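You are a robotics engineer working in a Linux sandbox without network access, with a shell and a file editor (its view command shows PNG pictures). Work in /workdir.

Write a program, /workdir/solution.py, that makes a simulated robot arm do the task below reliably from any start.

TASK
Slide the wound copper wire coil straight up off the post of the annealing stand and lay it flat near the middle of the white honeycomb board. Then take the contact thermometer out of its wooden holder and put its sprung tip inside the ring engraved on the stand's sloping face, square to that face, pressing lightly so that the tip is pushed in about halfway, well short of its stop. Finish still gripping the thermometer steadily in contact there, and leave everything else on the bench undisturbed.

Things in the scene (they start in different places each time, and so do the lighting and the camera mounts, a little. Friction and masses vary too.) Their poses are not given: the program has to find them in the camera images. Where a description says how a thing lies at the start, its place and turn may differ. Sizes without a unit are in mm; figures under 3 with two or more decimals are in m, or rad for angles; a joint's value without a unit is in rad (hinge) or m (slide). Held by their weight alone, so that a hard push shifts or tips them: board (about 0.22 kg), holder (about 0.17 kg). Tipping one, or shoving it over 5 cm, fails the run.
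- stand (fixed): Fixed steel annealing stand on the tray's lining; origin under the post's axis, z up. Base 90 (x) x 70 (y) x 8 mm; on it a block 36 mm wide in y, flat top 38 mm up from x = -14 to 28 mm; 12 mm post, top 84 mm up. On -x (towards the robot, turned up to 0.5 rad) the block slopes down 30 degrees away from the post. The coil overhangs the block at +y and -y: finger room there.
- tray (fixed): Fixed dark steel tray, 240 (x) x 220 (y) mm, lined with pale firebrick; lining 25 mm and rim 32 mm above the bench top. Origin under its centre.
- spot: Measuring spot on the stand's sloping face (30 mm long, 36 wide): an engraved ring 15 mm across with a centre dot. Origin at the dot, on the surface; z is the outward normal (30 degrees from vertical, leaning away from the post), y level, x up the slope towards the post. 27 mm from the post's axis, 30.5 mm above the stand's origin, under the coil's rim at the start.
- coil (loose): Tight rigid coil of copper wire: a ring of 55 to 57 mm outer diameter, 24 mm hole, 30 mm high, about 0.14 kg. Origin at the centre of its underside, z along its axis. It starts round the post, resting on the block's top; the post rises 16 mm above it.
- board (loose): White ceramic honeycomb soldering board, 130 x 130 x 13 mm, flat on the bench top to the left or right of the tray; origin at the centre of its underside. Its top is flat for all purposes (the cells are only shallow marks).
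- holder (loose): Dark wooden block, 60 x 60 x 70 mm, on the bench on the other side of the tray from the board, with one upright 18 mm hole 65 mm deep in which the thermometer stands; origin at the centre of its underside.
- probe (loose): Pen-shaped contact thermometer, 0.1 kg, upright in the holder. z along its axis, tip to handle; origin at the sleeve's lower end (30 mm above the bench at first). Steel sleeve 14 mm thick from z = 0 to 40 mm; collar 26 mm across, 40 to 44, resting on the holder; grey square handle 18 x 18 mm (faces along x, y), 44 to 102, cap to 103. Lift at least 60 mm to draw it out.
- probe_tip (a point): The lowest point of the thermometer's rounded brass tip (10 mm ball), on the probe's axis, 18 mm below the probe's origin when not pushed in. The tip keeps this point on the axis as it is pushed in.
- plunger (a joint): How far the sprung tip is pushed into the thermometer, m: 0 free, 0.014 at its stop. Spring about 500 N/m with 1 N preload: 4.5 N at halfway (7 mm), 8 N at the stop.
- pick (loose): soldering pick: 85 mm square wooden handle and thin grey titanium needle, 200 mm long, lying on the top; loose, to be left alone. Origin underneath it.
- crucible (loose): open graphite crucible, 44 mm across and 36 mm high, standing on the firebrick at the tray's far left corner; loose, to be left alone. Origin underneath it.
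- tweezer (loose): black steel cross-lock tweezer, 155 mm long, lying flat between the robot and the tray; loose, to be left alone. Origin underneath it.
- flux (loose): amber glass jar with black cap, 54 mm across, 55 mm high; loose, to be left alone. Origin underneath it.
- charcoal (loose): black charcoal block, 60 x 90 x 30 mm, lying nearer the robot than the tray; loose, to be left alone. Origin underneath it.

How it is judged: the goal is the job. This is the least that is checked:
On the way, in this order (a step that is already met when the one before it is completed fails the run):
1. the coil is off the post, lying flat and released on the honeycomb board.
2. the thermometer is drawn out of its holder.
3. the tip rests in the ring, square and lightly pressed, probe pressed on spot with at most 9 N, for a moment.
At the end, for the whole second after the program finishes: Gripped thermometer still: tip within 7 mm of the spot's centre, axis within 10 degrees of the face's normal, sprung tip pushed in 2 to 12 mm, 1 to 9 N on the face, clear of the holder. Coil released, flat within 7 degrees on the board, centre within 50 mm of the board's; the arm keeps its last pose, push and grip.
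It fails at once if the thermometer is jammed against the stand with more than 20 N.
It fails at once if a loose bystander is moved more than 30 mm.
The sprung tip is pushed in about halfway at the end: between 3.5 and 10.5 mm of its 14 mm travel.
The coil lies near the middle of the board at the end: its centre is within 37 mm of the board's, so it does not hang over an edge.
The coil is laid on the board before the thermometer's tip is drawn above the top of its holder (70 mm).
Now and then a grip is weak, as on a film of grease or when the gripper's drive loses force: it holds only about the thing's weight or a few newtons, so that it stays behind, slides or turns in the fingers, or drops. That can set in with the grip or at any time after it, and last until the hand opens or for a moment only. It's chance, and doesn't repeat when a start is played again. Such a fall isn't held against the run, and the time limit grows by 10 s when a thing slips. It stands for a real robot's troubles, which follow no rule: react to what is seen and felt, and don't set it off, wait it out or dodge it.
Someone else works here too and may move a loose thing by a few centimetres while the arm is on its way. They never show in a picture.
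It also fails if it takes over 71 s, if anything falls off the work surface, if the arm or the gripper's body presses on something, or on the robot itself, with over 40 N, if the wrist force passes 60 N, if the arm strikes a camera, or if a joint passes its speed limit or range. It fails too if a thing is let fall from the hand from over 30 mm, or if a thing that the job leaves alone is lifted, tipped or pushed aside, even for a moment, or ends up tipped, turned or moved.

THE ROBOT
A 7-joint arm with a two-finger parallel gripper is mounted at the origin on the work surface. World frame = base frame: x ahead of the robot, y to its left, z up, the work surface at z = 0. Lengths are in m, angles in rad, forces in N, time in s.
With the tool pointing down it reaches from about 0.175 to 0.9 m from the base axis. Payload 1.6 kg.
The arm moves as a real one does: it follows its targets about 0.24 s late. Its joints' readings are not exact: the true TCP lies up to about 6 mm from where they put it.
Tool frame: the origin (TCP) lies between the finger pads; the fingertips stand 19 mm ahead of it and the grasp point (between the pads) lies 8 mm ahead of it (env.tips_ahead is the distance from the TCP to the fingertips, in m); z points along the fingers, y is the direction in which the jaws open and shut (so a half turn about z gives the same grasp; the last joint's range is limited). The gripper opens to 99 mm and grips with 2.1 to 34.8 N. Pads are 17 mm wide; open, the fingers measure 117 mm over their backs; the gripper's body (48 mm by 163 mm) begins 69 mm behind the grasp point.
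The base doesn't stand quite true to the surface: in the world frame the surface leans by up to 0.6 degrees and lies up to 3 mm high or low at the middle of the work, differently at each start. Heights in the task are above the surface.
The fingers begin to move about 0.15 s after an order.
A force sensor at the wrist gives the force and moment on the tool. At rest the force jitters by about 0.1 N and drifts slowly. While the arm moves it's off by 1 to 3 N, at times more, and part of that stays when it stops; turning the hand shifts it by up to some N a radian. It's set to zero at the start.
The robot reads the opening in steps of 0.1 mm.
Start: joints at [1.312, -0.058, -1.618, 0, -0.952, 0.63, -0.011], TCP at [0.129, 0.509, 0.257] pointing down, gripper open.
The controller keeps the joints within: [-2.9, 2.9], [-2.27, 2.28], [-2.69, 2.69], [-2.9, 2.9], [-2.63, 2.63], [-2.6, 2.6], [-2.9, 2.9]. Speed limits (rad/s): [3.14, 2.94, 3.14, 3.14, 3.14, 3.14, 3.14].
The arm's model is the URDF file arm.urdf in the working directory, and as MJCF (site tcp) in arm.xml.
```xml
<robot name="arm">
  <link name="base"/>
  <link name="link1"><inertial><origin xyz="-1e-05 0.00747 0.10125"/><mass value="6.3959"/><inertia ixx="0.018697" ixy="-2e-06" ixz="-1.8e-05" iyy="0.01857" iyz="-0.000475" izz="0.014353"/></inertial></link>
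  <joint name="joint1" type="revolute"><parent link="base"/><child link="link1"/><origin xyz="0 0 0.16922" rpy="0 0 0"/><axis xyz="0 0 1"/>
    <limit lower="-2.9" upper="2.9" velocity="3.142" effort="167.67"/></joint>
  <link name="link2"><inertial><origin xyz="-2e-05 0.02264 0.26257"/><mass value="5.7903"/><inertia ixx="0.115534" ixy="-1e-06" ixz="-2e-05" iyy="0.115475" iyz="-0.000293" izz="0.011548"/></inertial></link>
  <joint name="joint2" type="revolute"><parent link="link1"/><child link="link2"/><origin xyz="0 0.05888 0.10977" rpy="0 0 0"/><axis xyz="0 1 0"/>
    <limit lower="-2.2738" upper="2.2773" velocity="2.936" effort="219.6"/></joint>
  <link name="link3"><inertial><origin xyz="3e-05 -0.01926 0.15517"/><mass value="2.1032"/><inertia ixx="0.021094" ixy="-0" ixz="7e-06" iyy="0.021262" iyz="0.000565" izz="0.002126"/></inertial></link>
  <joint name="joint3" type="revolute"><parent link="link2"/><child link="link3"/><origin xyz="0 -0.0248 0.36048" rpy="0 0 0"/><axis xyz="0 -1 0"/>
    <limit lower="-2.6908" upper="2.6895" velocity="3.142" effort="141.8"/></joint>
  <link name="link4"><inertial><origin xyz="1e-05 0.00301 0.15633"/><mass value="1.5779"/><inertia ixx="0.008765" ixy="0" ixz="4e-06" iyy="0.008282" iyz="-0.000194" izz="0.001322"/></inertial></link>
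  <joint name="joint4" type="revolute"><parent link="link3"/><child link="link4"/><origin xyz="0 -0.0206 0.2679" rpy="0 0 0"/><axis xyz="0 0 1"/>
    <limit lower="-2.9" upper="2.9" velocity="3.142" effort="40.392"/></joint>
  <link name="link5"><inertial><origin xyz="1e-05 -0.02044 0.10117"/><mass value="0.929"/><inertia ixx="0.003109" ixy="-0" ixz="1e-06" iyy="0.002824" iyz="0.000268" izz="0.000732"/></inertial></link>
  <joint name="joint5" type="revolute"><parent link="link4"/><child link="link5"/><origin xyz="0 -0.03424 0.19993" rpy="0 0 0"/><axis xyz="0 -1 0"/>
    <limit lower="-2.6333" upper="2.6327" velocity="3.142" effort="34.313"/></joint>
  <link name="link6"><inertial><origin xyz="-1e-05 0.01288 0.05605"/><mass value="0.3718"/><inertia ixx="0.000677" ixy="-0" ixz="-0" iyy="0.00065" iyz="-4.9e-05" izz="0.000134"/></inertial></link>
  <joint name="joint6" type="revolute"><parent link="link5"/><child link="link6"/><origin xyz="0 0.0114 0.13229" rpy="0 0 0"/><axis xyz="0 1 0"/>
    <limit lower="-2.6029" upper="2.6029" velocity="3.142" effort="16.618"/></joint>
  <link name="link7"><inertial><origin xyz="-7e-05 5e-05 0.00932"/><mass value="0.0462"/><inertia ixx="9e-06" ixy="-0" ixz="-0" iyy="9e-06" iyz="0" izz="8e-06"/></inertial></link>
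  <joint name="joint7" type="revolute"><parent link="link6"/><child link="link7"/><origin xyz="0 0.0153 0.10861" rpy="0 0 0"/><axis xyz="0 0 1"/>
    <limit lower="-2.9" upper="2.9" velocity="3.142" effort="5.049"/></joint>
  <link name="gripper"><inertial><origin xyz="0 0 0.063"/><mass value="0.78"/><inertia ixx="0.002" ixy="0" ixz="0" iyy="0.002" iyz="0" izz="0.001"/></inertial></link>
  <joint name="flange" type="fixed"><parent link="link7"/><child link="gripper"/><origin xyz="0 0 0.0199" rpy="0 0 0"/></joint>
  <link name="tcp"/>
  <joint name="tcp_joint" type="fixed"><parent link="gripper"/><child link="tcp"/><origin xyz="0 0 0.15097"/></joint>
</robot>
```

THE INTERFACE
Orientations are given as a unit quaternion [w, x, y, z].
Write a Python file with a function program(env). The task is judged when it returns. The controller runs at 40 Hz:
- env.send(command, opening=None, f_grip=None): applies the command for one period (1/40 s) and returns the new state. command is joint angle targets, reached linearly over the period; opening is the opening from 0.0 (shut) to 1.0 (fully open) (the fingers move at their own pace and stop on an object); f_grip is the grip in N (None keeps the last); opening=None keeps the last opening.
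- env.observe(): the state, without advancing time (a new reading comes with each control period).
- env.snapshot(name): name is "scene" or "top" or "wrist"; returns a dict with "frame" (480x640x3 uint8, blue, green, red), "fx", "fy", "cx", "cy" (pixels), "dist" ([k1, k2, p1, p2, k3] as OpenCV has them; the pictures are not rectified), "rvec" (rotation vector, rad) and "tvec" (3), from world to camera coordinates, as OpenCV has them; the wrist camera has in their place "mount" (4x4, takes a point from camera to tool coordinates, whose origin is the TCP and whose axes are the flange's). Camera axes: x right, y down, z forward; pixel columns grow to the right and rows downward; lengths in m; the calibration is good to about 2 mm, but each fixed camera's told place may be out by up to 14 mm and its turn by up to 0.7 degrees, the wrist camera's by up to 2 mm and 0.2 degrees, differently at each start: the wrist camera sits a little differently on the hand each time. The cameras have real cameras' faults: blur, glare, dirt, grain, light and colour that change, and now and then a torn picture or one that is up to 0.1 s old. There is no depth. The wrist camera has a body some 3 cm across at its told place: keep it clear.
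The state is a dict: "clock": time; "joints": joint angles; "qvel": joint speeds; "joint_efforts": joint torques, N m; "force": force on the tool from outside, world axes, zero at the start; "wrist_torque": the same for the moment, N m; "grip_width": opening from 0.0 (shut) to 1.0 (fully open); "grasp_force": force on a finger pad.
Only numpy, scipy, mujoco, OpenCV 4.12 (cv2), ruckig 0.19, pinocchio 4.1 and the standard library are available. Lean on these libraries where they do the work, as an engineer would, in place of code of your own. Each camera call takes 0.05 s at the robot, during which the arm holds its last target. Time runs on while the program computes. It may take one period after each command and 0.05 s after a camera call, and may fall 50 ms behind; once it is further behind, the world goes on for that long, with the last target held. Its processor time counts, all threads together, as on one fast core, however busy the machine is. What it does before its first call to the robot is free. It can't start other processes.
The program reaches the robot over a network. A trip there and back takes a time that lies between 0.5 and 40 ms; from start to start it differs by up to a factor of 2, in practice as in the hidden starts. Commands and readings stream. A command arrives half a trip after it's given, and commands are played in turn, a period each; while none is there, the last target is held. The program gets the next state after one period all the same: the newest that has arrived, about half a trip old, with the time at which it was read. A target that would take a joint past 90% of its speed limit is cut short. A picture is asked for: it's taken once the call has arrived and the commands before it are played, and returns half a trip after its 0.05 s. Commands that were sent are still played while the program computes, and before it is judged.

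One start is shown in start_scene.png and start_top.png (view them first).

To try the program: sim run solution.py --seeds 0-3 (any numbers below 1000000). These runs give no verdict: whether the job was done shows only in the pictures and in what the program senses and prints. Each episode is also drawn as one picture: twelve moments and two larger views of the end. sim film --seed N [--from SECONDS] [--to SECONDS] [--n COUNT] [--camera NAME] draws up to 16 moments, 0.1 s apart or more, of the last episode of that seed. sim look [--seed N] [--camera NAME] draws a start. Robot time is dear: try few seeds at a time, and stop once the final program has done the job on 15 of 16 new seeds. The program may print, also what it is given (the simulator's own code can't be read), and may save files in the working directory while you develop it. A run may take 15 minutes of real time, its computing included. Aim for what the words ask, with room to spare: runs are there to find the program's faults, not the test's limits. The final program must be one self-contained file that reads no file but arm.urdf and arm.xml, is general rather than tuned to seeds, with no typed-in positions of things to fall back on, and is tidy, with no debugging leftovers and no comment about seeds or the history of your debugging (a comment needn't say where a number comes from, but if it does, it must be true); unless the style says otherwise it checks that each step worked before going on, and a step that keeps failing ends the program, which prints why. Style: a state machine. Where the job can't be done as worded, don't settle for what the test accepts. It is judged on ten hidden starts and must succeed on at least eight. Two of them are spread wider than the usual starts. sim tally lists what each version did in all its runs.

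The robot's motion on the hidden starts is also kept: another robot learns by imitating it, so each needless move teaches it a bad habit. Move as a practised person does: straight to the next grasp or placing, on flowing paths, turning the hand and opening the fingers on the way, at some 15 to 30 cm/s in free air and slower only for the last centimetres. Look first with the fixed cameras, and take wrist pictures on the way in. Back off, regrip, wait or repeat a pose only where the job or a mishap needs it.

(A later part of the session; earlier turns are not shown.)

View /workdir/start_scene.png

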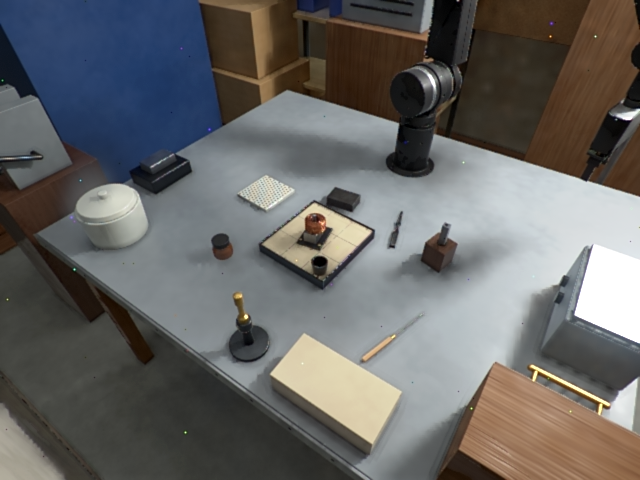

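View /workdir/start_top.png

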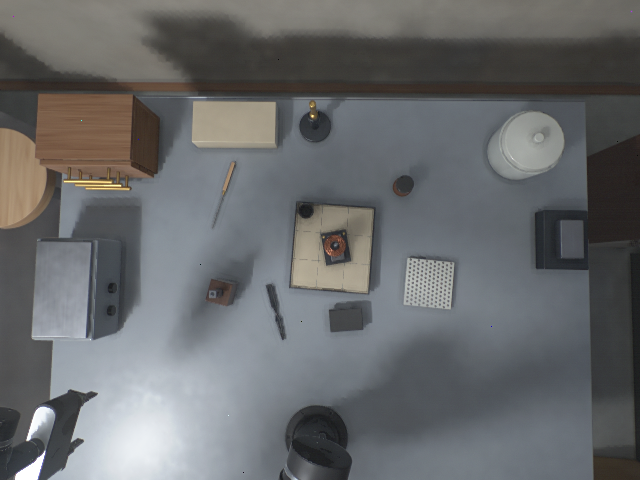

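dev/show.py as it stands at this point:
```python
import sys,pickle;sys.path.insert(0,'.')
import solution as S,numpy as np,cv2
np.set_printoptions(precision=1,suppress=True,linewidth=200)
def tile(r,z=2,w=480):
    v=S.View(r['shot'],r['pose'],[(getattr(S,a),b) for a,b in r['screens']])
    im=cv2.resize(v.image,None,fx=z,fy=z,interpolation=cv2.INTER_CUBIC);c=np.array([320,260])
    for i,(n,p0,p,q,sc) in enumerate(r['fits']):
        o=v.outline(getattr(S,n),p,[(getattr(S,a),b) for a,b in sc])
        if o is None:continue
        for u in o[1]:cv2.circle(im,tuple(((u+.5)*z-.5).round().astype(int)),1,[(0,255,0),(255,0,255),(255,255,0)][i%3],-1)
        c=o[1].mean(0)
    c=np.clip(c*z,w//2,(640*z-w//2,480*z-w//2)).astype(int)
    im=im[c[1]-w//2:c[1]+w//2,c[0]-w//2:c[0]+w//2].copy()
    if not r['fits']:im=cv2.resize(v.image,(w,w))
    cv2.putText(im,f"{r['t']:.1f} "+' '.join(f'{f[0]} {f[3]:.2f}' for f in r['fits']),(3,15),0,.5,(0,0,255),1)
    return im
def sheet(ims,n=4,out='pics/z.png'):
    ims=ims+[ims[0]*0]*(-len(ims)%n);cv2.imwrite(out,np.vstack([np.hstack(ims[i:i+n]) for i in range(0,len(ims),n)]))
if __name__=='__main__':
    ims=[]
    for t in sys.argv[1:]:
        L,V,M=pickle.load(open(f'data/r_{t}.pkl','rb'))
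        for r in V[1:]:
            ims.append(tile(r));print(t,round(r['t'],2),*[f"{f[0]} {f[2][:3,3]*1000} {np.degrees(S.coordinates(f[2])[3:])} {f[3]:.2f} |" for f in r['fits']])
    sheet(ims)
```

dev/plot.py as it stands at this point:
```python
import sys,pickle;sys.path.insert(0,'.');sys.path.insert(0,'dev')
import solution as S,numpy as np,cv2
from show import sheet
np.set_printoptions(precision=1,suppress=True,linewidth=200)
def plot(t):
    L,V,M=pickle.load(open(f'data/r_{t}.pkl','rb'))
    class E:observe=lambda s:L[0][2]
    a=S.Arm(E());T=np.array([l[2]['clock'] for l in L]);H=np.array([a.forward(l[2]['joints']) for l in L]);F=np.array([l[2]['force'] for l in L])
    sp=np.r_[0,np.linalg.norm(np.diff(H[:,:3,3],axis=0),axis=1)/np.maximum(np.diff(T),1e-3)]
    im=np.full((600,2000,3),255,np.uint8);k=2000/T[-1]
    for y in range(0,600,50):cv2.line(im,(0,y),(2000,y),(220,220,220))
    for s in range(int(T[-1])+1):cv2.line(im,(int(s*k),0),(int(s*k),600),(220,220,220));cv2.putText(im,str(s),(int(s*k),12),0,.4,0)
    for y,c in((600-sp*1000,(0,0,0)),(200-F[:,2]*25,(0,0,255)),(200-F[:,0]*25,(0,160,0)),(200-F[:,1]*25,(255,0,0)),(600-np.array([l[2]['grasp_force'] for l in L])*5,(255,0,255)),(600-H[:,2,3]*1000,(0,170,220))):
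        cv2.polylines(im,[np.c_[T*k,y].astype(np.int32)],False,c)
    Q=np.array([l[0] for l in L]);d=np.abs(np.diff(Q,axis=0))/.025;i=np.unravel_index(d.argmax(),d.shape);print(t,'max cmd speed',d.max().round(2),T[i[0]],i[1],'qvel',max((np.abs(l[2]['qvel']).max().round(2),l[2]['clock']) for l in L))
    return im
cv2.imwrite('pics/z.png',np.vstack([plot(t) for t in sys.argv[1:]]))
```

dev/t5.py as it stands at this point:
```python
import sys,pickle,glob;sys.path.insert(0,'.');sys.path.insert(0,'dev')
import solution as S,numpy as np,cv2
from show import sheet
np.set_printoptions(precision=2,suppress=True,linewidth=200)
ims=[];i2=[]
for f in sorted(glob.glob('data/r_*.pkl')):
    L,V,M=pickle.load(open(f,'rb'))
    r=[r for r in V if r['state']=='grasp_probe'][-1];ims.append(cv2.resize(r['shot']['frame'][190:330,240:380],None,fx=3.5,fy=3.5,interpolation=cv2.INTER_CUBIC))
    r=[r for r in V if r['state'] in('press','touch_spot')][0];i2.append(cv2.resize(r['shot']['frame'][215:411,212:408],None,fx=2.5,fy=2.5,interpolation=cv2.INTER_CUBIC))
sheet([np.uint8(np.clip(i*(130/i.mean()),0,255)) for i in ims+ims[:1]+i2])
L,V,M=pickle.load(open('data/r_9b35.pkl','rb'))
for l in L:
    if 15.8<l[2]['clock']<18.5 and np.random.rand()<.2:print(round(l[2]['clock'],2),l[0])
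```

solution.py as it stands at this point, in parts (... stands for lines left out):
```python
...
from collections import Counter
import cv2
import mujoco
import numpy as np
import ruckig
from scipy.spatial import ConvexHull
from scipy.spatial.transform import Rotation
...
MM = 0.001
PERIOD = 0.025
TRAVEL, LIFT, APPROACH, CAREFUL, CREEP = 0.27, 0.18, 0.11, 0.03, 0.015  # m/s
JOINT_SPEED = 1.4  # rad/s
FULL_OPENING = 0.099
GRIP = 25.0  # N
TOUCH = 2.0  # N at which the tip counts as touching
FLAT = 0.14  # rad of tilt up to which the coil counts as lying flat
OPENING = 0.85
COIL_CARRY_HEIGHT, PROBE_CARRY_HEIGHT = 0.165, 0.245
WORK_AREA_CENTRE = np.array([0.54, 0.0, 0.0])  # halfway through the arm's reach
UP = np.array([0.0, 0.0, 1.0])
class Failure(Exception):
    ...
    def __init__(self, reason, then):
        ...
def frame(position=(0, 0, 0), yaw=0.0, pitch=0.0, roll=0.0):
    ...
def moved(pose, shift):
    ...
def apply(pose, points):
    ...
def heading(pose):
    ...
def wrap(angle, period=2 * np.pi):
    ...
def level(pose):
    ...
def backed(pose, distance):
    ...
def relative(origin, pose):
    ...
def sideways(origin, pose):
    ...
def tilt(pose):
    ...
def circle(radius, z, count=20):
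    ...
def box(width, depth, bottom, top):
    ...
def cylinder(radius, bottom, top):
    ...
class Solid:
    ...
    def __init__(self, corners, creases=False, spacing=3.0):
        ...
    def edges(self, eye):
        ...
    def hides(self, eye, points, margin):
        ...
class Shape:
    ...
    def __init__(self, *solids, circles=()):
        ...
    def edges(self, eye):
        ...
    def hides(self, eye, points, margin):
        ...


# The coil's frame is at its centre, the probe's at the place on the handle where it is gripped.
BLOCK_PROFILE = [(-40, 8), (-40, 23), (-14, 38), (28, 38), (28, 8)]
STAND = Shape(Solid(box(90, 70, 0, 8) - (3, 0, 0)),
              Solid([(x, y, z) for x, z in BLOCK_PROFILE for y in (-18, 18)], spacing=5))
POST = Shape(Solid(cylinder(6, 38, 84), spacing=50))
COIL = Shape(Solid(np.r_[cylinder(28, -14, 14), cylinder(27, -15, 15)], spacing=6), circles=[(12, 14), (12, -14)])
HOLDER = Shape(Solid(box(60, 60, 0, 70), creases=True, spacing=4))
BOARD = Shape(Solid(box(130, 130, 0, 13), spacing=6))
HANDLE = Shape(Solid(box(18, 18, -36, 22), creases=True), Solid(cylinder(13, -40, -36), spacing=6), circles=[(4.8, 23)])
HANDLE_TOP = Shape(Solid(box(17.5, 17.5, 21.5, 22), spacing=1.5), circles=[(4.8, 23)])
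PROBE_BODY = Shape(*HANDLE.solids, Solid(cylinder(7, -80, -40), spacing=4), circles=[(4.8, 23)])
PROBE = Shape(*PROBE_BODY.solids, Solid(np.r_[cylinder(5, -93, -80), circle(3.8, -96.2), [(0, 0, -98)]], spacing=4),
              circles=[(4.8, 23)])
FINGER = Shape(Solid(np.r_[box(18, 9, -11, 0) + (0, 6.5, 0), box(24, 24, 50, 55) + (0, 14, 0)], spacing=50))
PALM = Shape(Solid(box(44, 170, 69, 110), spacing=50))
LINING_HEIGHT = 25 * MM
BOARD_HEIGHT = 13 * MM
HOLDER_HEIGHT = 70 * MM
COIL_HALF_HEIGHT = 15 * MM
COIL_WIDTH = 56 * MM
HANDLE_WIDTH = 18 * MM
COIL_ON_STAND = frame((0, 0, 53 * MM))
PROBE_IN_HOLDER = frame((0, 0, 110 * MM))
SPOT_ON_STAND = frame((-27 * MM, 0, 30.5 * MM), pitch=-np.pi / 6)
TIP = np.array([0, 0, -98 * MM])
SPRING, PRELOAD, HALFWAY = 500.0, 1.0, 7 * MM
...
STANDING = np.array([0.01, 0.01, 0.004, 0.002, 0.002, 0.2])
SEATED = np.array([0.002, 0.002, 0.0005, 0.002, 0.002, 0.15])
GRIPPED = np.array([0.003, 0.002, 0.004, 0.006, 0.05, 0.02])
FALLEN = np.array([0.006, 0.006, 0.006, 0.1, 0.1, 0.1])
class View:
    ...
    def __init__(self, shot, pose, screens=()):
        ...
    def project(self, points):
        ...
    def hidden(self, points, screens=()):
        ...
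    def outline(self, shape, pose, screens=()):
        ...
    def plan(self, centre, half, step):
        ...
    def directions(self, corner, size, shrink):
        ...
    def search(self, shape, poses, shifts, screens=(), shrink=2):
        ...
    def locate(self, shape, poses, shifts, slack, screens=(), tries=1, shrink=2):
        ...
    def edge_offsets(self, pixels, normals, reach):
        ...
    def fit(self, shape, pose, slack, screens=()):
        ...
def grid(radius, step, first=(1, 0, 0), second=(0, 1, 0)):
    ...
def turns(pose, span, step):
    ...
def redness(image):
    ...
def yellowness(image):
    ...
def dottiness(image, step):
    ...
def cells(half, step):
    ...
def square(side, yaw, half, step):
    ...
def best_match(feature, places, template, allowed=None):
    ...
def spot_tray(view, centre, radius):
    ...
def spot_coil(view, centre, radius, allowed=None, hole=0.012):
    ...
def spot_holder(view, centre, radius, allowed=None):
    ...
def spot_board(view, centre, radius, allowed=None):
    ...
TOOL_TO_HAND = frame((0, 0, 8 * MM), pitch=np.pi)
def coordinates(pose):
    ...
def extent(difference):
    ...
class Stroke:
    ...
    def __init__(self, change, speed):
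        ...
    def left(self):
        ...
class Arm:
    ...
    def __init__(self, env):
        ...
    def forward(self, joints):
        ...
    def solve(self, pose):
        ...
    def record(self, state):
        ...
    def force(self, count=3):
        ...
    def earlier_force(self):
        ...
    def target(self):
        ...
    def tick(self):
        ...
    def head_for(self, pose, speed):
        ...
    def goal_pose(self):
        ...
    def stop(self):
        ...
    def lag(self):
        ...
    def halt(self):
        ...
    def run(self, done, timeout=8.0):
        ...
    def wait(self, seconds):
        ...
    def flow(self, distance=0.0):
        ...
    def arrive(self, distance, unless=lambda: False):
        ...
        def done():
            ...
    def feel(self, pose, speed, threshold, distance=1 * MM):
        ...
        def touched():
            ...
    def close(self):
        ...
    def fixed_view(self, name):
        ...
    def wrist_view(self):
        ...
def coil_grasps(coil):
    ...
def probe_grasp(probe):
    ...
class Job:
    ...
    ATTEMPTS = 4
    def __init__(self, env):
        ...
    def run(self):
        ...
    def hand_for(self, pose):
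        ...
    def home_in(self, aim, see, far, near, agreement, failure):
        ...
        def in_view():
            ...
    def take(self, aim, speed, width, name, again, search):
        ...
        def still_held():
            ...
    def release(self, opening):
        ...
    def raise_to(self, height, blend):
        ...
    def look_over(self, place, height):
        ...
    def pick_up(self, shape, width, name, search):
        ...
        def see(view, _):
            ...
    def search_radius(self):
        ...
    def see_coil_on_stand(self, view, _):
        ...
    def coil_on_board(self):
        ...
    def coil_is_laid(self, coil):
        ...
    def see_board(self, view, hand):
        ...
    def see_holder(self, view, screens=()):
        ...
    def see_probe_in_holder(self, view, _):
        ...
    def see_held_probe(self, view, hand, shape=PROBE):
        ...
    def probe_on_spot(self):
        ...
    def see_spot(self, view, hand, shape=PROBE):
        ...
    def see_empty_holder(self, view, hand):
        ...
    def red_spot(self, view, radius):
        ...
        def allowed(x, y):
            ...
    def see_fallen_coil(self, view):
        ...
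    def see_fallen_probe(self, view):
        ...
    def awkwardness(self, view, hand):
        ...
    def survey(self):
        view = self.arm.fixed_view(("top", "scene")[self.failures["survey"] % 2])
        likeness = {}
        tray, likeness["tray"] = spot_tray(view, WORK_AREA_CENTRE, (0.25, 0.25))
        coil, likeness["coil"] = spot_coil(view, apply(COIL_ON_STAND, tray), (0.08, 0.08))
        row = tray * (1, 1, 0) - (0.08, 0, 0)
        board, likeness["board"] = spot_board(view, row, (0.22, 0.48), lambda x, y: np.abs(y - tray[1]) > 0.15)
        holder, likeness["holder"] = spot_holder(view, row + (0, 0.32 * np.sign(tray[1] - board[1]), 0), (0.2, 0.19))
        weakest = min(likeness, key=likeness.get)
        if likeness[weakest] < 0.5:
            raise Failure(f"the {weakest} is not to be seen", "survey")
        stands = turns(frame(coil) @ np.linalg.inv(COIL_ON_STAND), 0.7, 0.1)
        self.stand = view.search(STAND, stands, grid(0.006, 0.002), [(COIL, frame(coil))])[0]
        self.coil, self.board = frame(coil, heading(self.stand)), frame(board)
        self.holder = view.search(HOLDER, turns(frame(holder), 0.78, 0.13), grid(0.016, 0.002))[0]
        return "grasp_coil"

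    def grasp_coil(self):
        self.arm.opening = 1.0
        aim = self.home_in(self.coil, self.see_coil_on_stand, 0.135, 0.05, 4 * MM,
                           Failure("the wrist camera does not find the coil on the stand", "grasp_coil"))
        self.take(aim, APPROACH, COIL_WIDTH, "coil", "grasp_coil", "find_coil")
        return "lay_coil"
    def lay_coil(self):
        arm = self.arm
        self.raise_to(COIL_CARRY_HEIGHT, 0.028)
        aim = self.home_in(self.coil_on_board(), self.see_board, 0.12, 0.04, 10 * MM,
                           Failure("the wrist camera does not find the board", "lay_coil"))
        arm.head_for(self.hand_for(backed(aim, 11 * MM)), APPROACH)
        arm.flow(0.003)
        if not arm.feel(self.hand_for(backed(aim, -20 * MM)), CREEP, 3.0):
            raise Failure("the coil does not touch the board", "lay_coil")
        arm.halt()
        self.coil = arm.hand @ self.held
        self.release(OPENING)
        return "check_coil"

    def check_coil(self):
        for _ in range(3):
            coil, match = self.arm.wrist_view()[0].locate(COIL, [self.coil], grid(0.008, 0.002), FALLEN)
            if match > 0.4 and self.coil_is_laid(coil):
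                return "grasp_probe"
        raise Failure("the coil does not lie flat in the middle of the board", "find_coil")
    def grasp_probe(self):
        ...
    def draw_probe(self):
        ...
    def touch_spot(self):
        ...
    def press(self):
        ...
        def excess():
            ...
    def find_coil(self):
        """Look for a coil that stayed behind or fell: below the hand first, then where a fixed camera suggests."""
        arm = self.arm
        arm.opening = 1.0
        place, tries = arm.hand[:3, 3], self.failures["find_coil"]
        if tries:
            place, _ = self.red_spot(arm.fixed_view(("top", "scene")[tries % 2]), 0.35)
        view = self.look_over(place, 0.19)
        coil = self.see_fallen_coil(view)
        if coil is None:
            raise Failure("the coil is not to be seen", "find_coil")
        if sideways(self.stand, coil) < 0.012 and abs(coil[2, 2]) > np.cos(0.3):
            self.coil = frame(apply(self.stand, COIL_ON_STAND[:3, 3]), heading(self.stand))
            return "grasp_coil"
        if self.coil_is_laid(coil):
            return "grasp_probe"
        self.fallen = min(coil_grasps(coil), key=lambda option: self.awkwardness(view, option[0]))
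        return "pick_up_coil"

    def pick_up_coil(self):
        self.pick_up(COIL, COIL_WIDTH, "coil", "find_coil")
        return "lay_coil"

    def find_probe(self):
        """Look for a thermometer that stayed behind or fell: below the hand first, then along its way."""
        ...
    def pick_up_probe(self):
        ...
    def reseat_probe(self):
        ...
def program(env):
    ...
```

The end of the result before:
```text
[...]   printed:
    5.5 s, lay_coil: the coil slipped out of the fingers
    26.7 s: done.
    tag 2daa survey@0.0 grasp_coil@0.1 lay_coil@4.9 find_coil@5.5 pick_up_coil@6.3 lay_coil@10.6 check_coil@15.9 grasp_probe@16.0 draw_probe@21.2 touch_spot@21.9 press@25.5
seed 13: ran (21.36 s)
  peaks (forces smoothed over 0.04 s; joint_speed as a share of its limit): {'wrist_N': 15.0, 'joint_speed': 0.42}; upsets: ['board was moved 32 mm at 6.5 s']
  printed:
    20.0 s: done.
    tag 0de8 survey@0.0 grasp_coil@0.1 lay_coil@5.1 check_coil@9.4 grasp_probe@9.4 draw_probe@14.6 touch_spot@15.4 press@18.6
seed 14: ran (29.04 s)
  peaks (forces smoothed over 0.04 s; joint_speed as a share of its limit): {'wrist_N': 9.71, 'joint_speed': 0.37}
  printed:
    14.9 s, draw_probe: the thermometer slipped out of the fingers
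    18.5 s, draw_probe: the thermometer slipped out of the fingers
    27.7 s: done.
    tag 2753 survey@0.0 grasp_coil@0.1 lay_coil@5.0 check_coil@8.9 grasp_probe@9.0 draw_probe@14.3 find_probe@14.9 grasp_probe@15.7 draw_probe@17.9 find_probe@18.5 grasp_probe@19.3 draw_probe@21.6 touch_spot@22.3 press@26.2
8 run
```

```bash
cd /workdir; cat >> dev/show.py <<'E'
E
python - <<'E'
s=open('/workdir/dev/show.py').read()
s=s.replace("""        L,V,M=pickle.load(open(f'data/r_{t}.pkl','rb'))
        for r in V[1:]:
""","""        t,a,b=(t.split(':')+[0,99])[:3] if ':' in t else (t,0,99)
        L,V,M=pickle.load(open(f'data/r_{t}.pkl','rb'))
        for r in V[1:]:
            if not float(a)<=r['t']<=float(b):continue
            r['fits']=[max([f for f in r['fits'] if f[0]==n],key=lambda f:f[3]) for n in dict.fromkeys(f[0] for f in r['fits'])]
""")
open('/workdir/dev/show.py','w').write(s)
E
python dev/plot.py d97c 2daa 2753; cp pics/z.png pics/p.png; python dev/show.py d97c:5:15 2daa:5:17 2753:15:21
```

View /workdir/pics/p.png

View /workdir/pics/z.png

```text
d97c max cmd speed 0.8 20.8083 1 qvel (np.float64(0.79), 21.5083)
2daa max cmd speed 1.45 22.7583 6 qvel (np.float64(1.42), 23.2583)
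2753 max cmd speed 1.21 23.8 0 qvel (np.float64(1.15), 24.025)
d97c 6.68 COIL [ 542.  -121.6   57.9] [-0.5 17.9 -0.2] 0.67 |
d97c 6.68 COIL [ 542.1 -121.5   57.6] [-0.1 17.7  0.3] 0.50 |
d97c 7.62 COIL [ 539.4 -122.2   57.7] [ 0.1 19.8  0.5] 0.67 |
d97c 12.26 COIL [ 446.5 -390.8  159.7] [-0.1 -6.8  0.1] 0.64 |
d97c 12.82 COIL [ 435.4 -420.4  114.2] [ 0.  -5.2  0.1] 0.57 |
d97c 14.18 COIL [ 444.2 -426.5   31.8] [ 0.  -0.9  0.4] 0.33 |
d97c 14.18 COIL [ 445.2 -426.4   34.2] [ 0.1 -0.2  1.5] 0.44 |
2daa 6.23 COIL [591.4  83.9  78. ] [-59.9  32.    1.4] 0.70 |
2daa 7.19 COIL [594.3  83.   78. ] [-62.6  32.1  -1.1] 0.50 |
2daa 7.9 COIL [594.2  76.9  78. ] [-62.2  32.3  -1.2] 0.63 |
2daa 8.13 COIL [593.5  78.   78.6] [-63.1  31.1  -0.7] 0.57 |
2daa 12.69 COIL [518.1 363.3 143.8] [-62.2 -29.8  -0.4] 0.53 |
2daa 13.8 COIL [516.4 387.   66.6] [-62.5 -11.9  -0.3] 0.79 |
2daa 15.91 COIL [518.3 386.3  25. ] [-61.5   0.2   0.7] 0.82 |
2753 15.6 HOLDER [416.  341.7   1. ] [16. -0. -0.] 0.89 | HANDLE_TOP [415.8 341.9 111. ] [32.3  0.   0. ] 0.94 |
2753 15.6 HOLDER [416.1 341.7   0.9] [16. -0. -0.] 0.88 | HANDLE_TOP [415.8 341.9 110.9] [33.  0.  0.] 0.94 |
2753 16.26 HOLDER [416.1 341.8   0.9] [16. -0. -0.] 0.88 | HANDLE_TOP [415.9 342.  110.9] [31.4  0.   0. ] 0.92 |
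2753 19.26 HOLDER [416.  341.7   0.7] [15.8 -0.  -0. ] 0.88 | HANDLE_TOP [416.3 341.1 110.8] [31.7  0.   0. ] 0.94 |
2753 19.26 HOLDER [416.1 341.7   0.7] [15.9 -0.  -0. ] 0.89 | HANDLE_TOP [416.2 341.1 110.7] [31.3  0.   0. ] 0.94 |
2753 19.92 HOLDER [416.  341.8   0.1] [16.1 -0.  -0. ] 0.87 | HANDLE_TOP [416.4 341.1 110.1] [31.6  0.   0. ] 0.91 |
```

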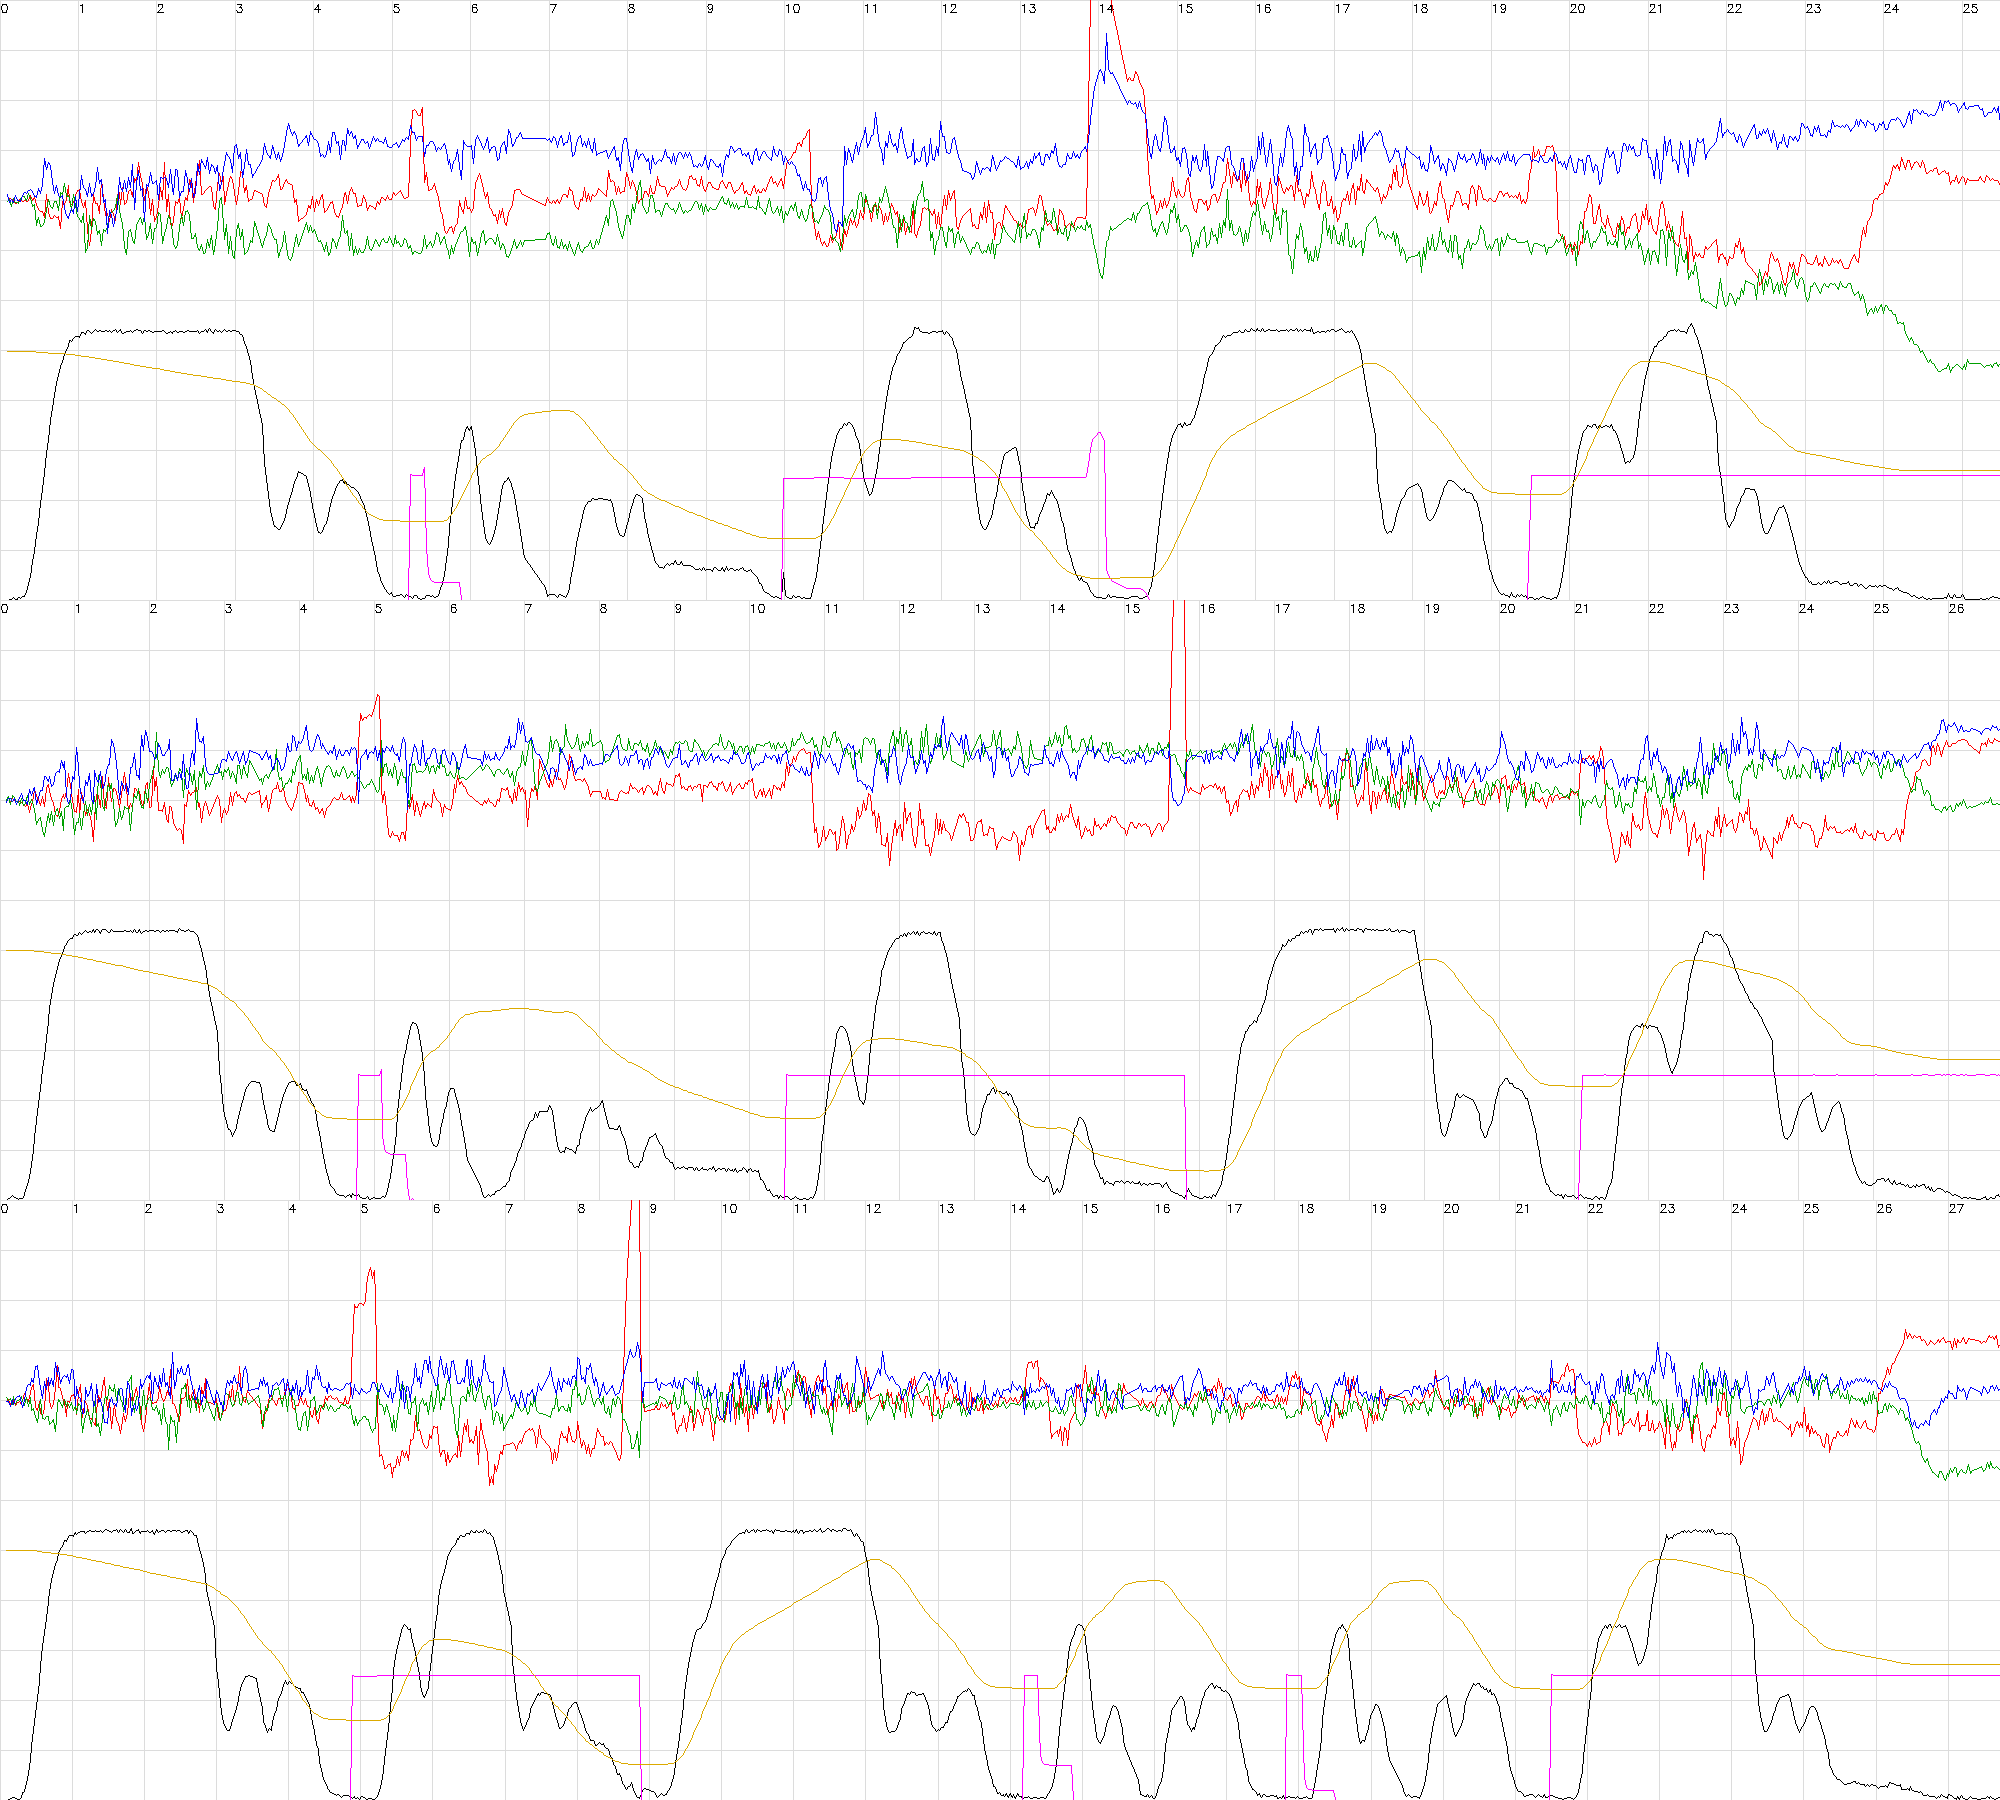

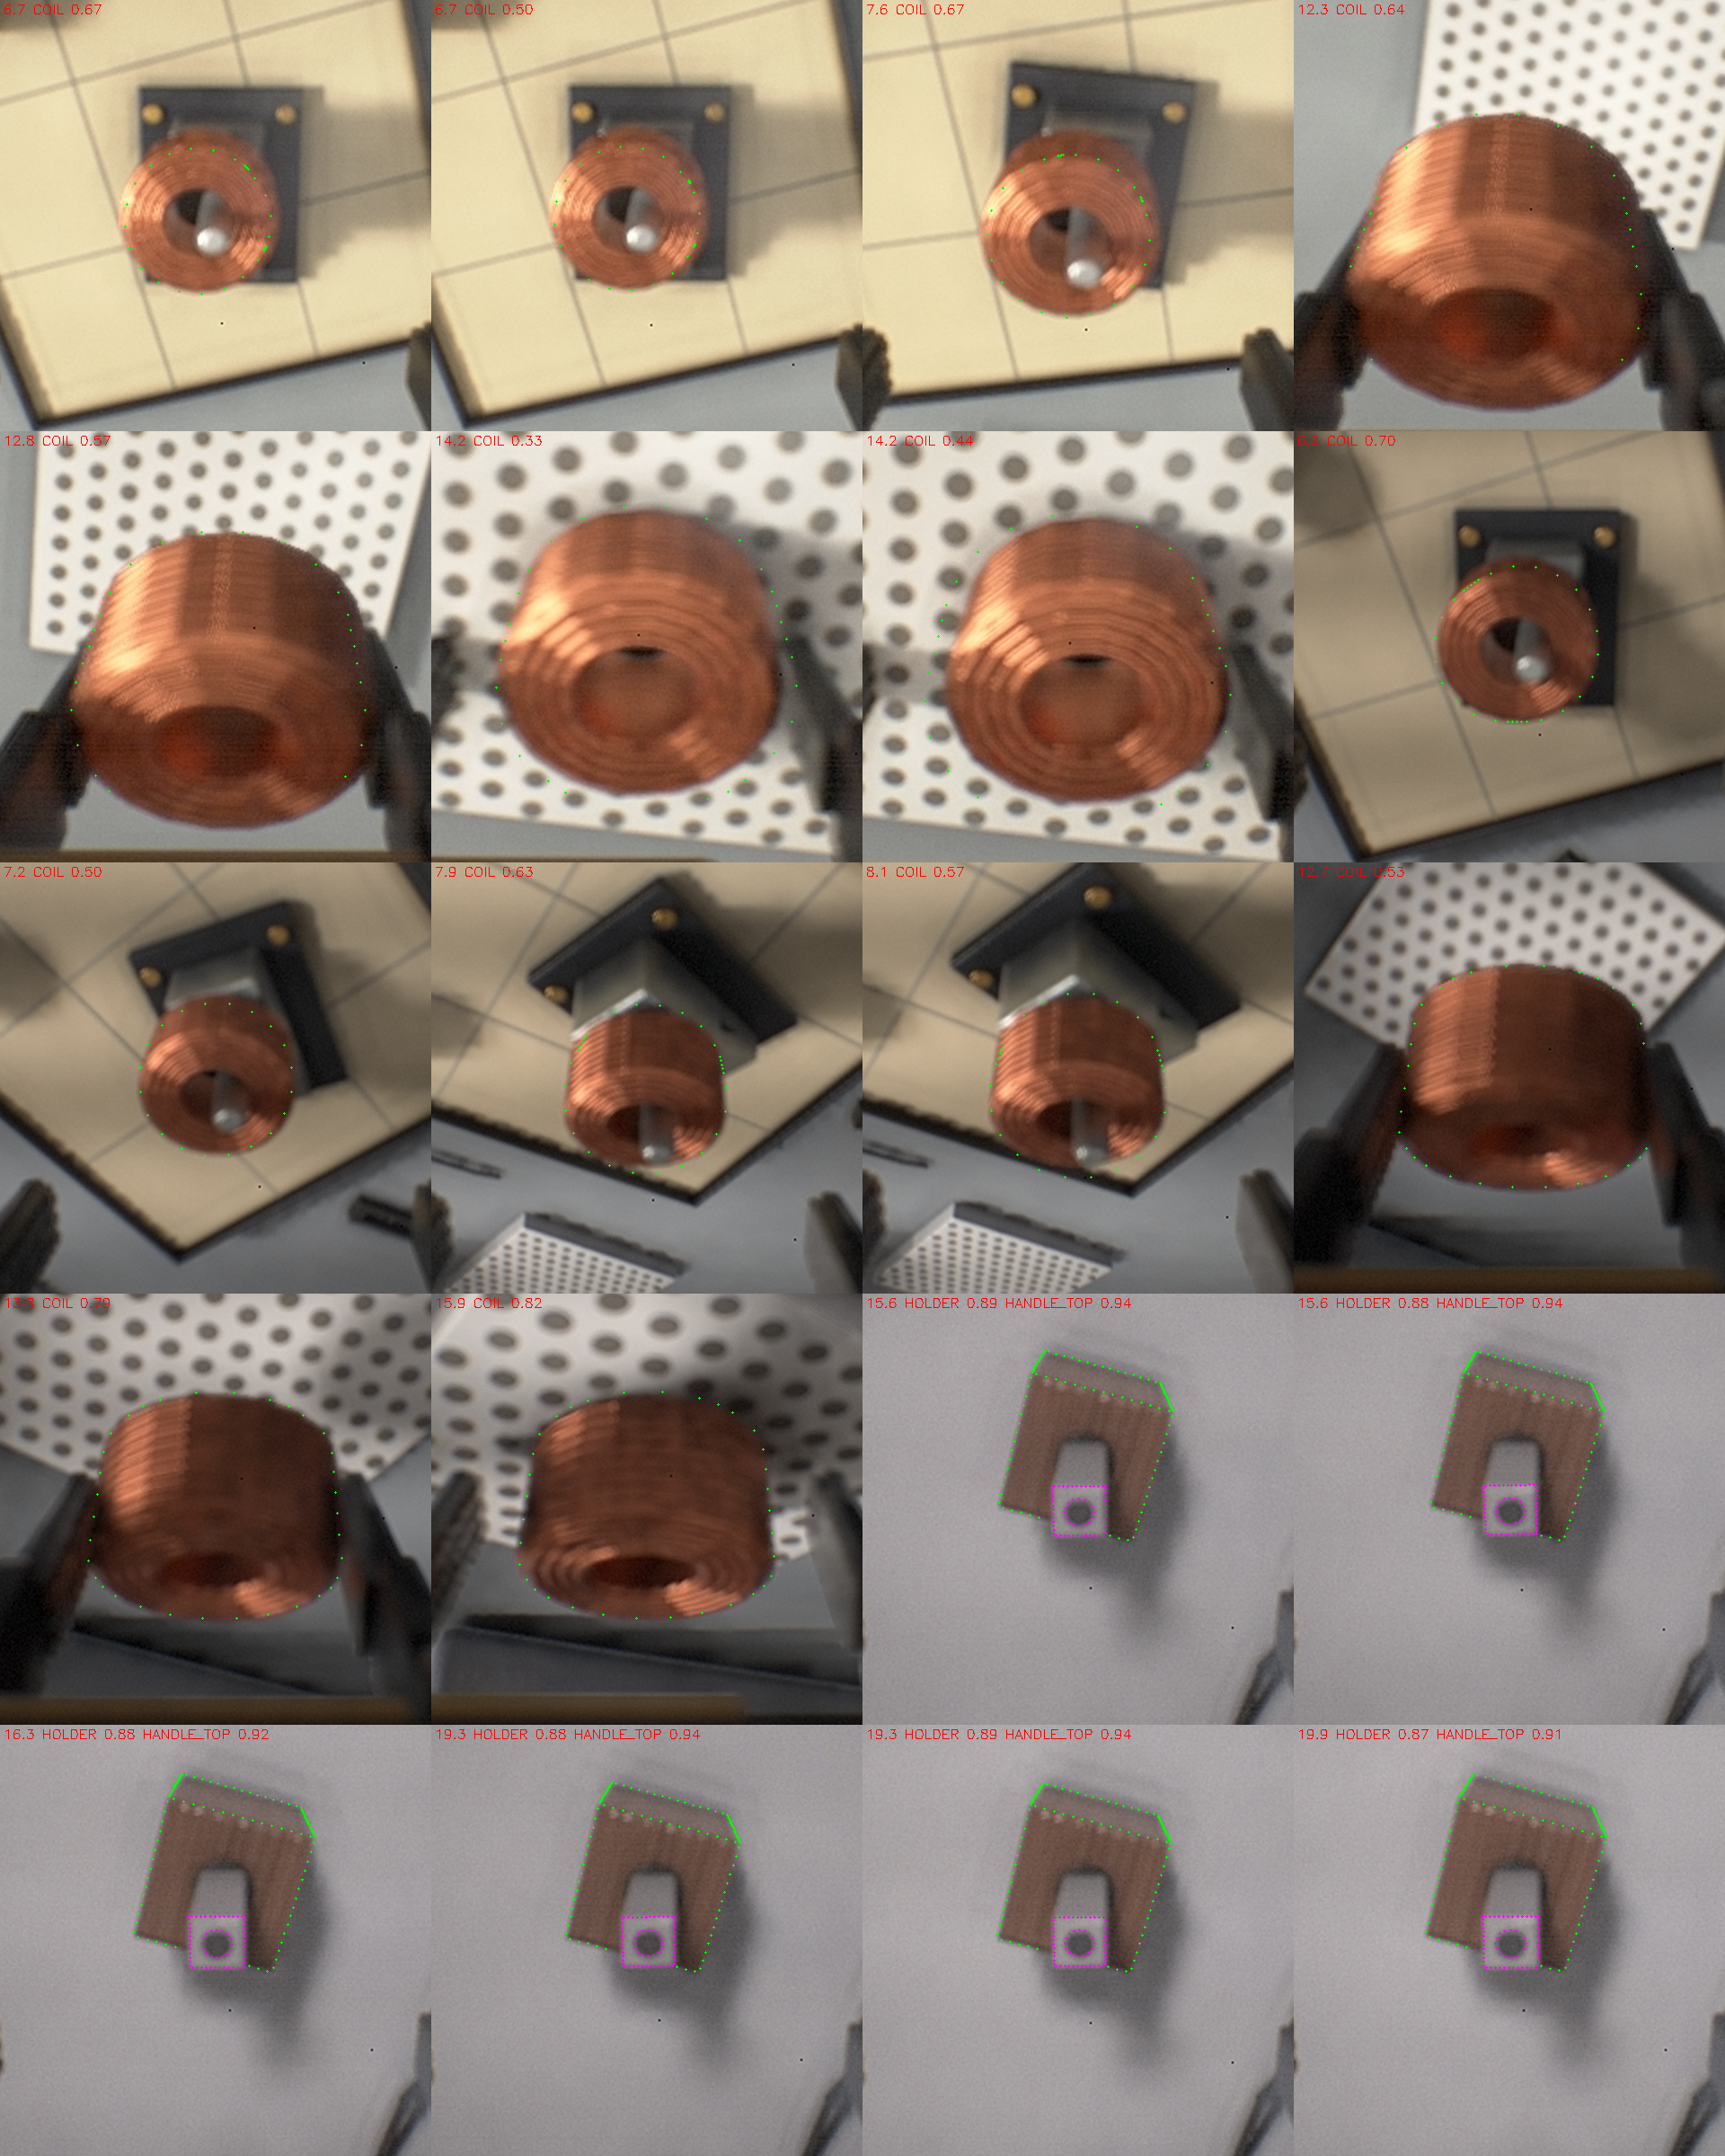

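```bash
cd /workdir; sed -i 's/circles=\[(12, 14), (12, -14)\]/circles=[(12.2, 15), (12.2, -15)]/' solution.py; cat > dev/t8.py <<'E'
import sys,pickle,glob,time,copy;sys.path.insert(0,'.');sys.path.insert(0,'dev')
import solution as S,numpy as np,cv2
from solution import *
np.set_printoptions(precision=2,suppress=True,linewidth=200)
def view(r):return View(r['shot'],r['pose'],[(getattr(S,a),b) for a,b in r['screens']])
D=[pickle.load(open(f,'rb')) for f in sorted(glob.glob('data/r_*.pkl'))]
class E:observe=lambda s:D[0][0][0][2]
arm=Arm(E())
for L,V,M in D:
    m=dict(M[::-1]);T=np.array([l[2]['clock'] for l in L]);at=lambda t:arm.forward(L[np.searchsorted(T,t)][2]['joints'])
    if 'check_coil' in m and 'find_coil' not in m:
        f=[r for r in V if r['state']=='grasp_coil'][-1]['fits'];c=f[0][2][2,3];s=f[-1][2][2,3]
        print('coil',round(c*1e3-78,1),'stand',round(s*1e3-25,1),'grasp',round(at(m['lay_coil'])[2,3]*1e3-78,1),'laid',round(at(m['check_coil'])[2,3]*1e3-28,1),'laid y',at(m['check_coil'])[1,3].round(2))
C=[]
for L,V,M in D:
    g=[r for r in V if r['state']=='grasp_coil'];z=g[-1]['fits'][0][2]
    C+=[(r,z) for r in g+[r for r in V if r['state'] in('find_coil','pick_up_coil')]]
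for K,G in((0,1),(300,.0),(300,.3),(300,.6),(200,1)):
    o=[]
    for r,z in C:
        v=view(r);place,_=spot_coil(v,np.r_[z[:2,3],.035],(.1,.1),hole=0)
        if K:
            g=v.smooth.mean(2);v.smooth=cv2.merge([K*np.clip((v.smooth[...,2]-v.smooth[...,1])/(g+25),0,.45)+20,g*G,g*0])
        ray=(v.pose[:3,3]-place)/(v.pose[2,3]-place[2])
        rings=(0,1),(0.3,8),(0.6,12),(0.95,16),(1.3,16),(np.pi/2,20)
        poses=[frame(place,yaw,lean) for lean,count in rings for yaw in np.arange(count)*2*np.pi/count]
        shifts=np.vstack([grid(0.016,0.002)+(h-place[2])*ray for h in(0.015,0.028,0.042,0.058,0.078)])
        c,m=v.locate(COIL,poses,shifts,FALLEN,tries=8)
        o.append((np.degrees(np.arccos(abs(c[2,2]))),np.linalg.norm((c-z)[:3,3])*1e3,m))
    o=np.array(o);print(K,G,'bad tilt',(o[:,0]>10).sum(),'bad pos',(o[:,1]>8).sum(),'of',len(o),np.median(o,0),o[:,2].min(),np.sort(o[:,0])[-8:].round())
E
python dev/t8.py
```

```text
coil -0.0 stand -1.7 grasp 0.7 laid 0.6 laid y 0.18
coil 2.1 stand -1.2 grasp 2.1 laid 1.8 laid y -0.33
coil 0.3 stand -3.0 grasp 0.8 laid 2.8 laid y 0.39
coil 1.0 stand -0.9 grasp 1.8 laid 7.3 laid y -0.25
coil 1.4 stand -2.2 grasp 1.7 laid 3.6 laid y 0.39
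coil -0.4 stand -2.8 grasp 0.4 laid -1.4 laid y -0.33
coil 2.4 stand -0.6 grasp 2.4 laid -0.6 laid y -0.31
coil -1.0 stand 0.4 grasp -0.7 laid -0.4 laid y -0.38
coil 0.4 stand -0.7 grasp 1.0 laid 0.9 laid y -0.28
coil 2.3 stand 0.8 grasp 2.0 laid 2.7 laid y -0.26
0 1 bad tilt 12 bad pos 6 of 37 [2.6  2.02 0.7 ] 0.44 [17. 17. 18. 19. 33. 35. 90. 90.]
300 0.0 bad tilt 10 bad pos 3 of 37 [1.71 2.3  0.67] 0.36 [16. 16. 16. 17. 18. 18. 89. 90.]
300 0.3 bad tilt 11 bad pos 2 of 37 [1.87 2.32 0.7 ] 0.42 [16. 16. 16. 16. 18. 18. 50. 88.]
300 0.6 bad tilt 10 bad pos 2 of 37 [2.01 2.32 0.72] 0.44 [16. 16. 16. 16. 18. 18. 52. 88.]
200 1 bad tilt 6 bad pos 3 of 37 [1.58 1.6  0.76] 0.42 [ 3.  3. 16. 17. 17. 34. 53. 90.]
```

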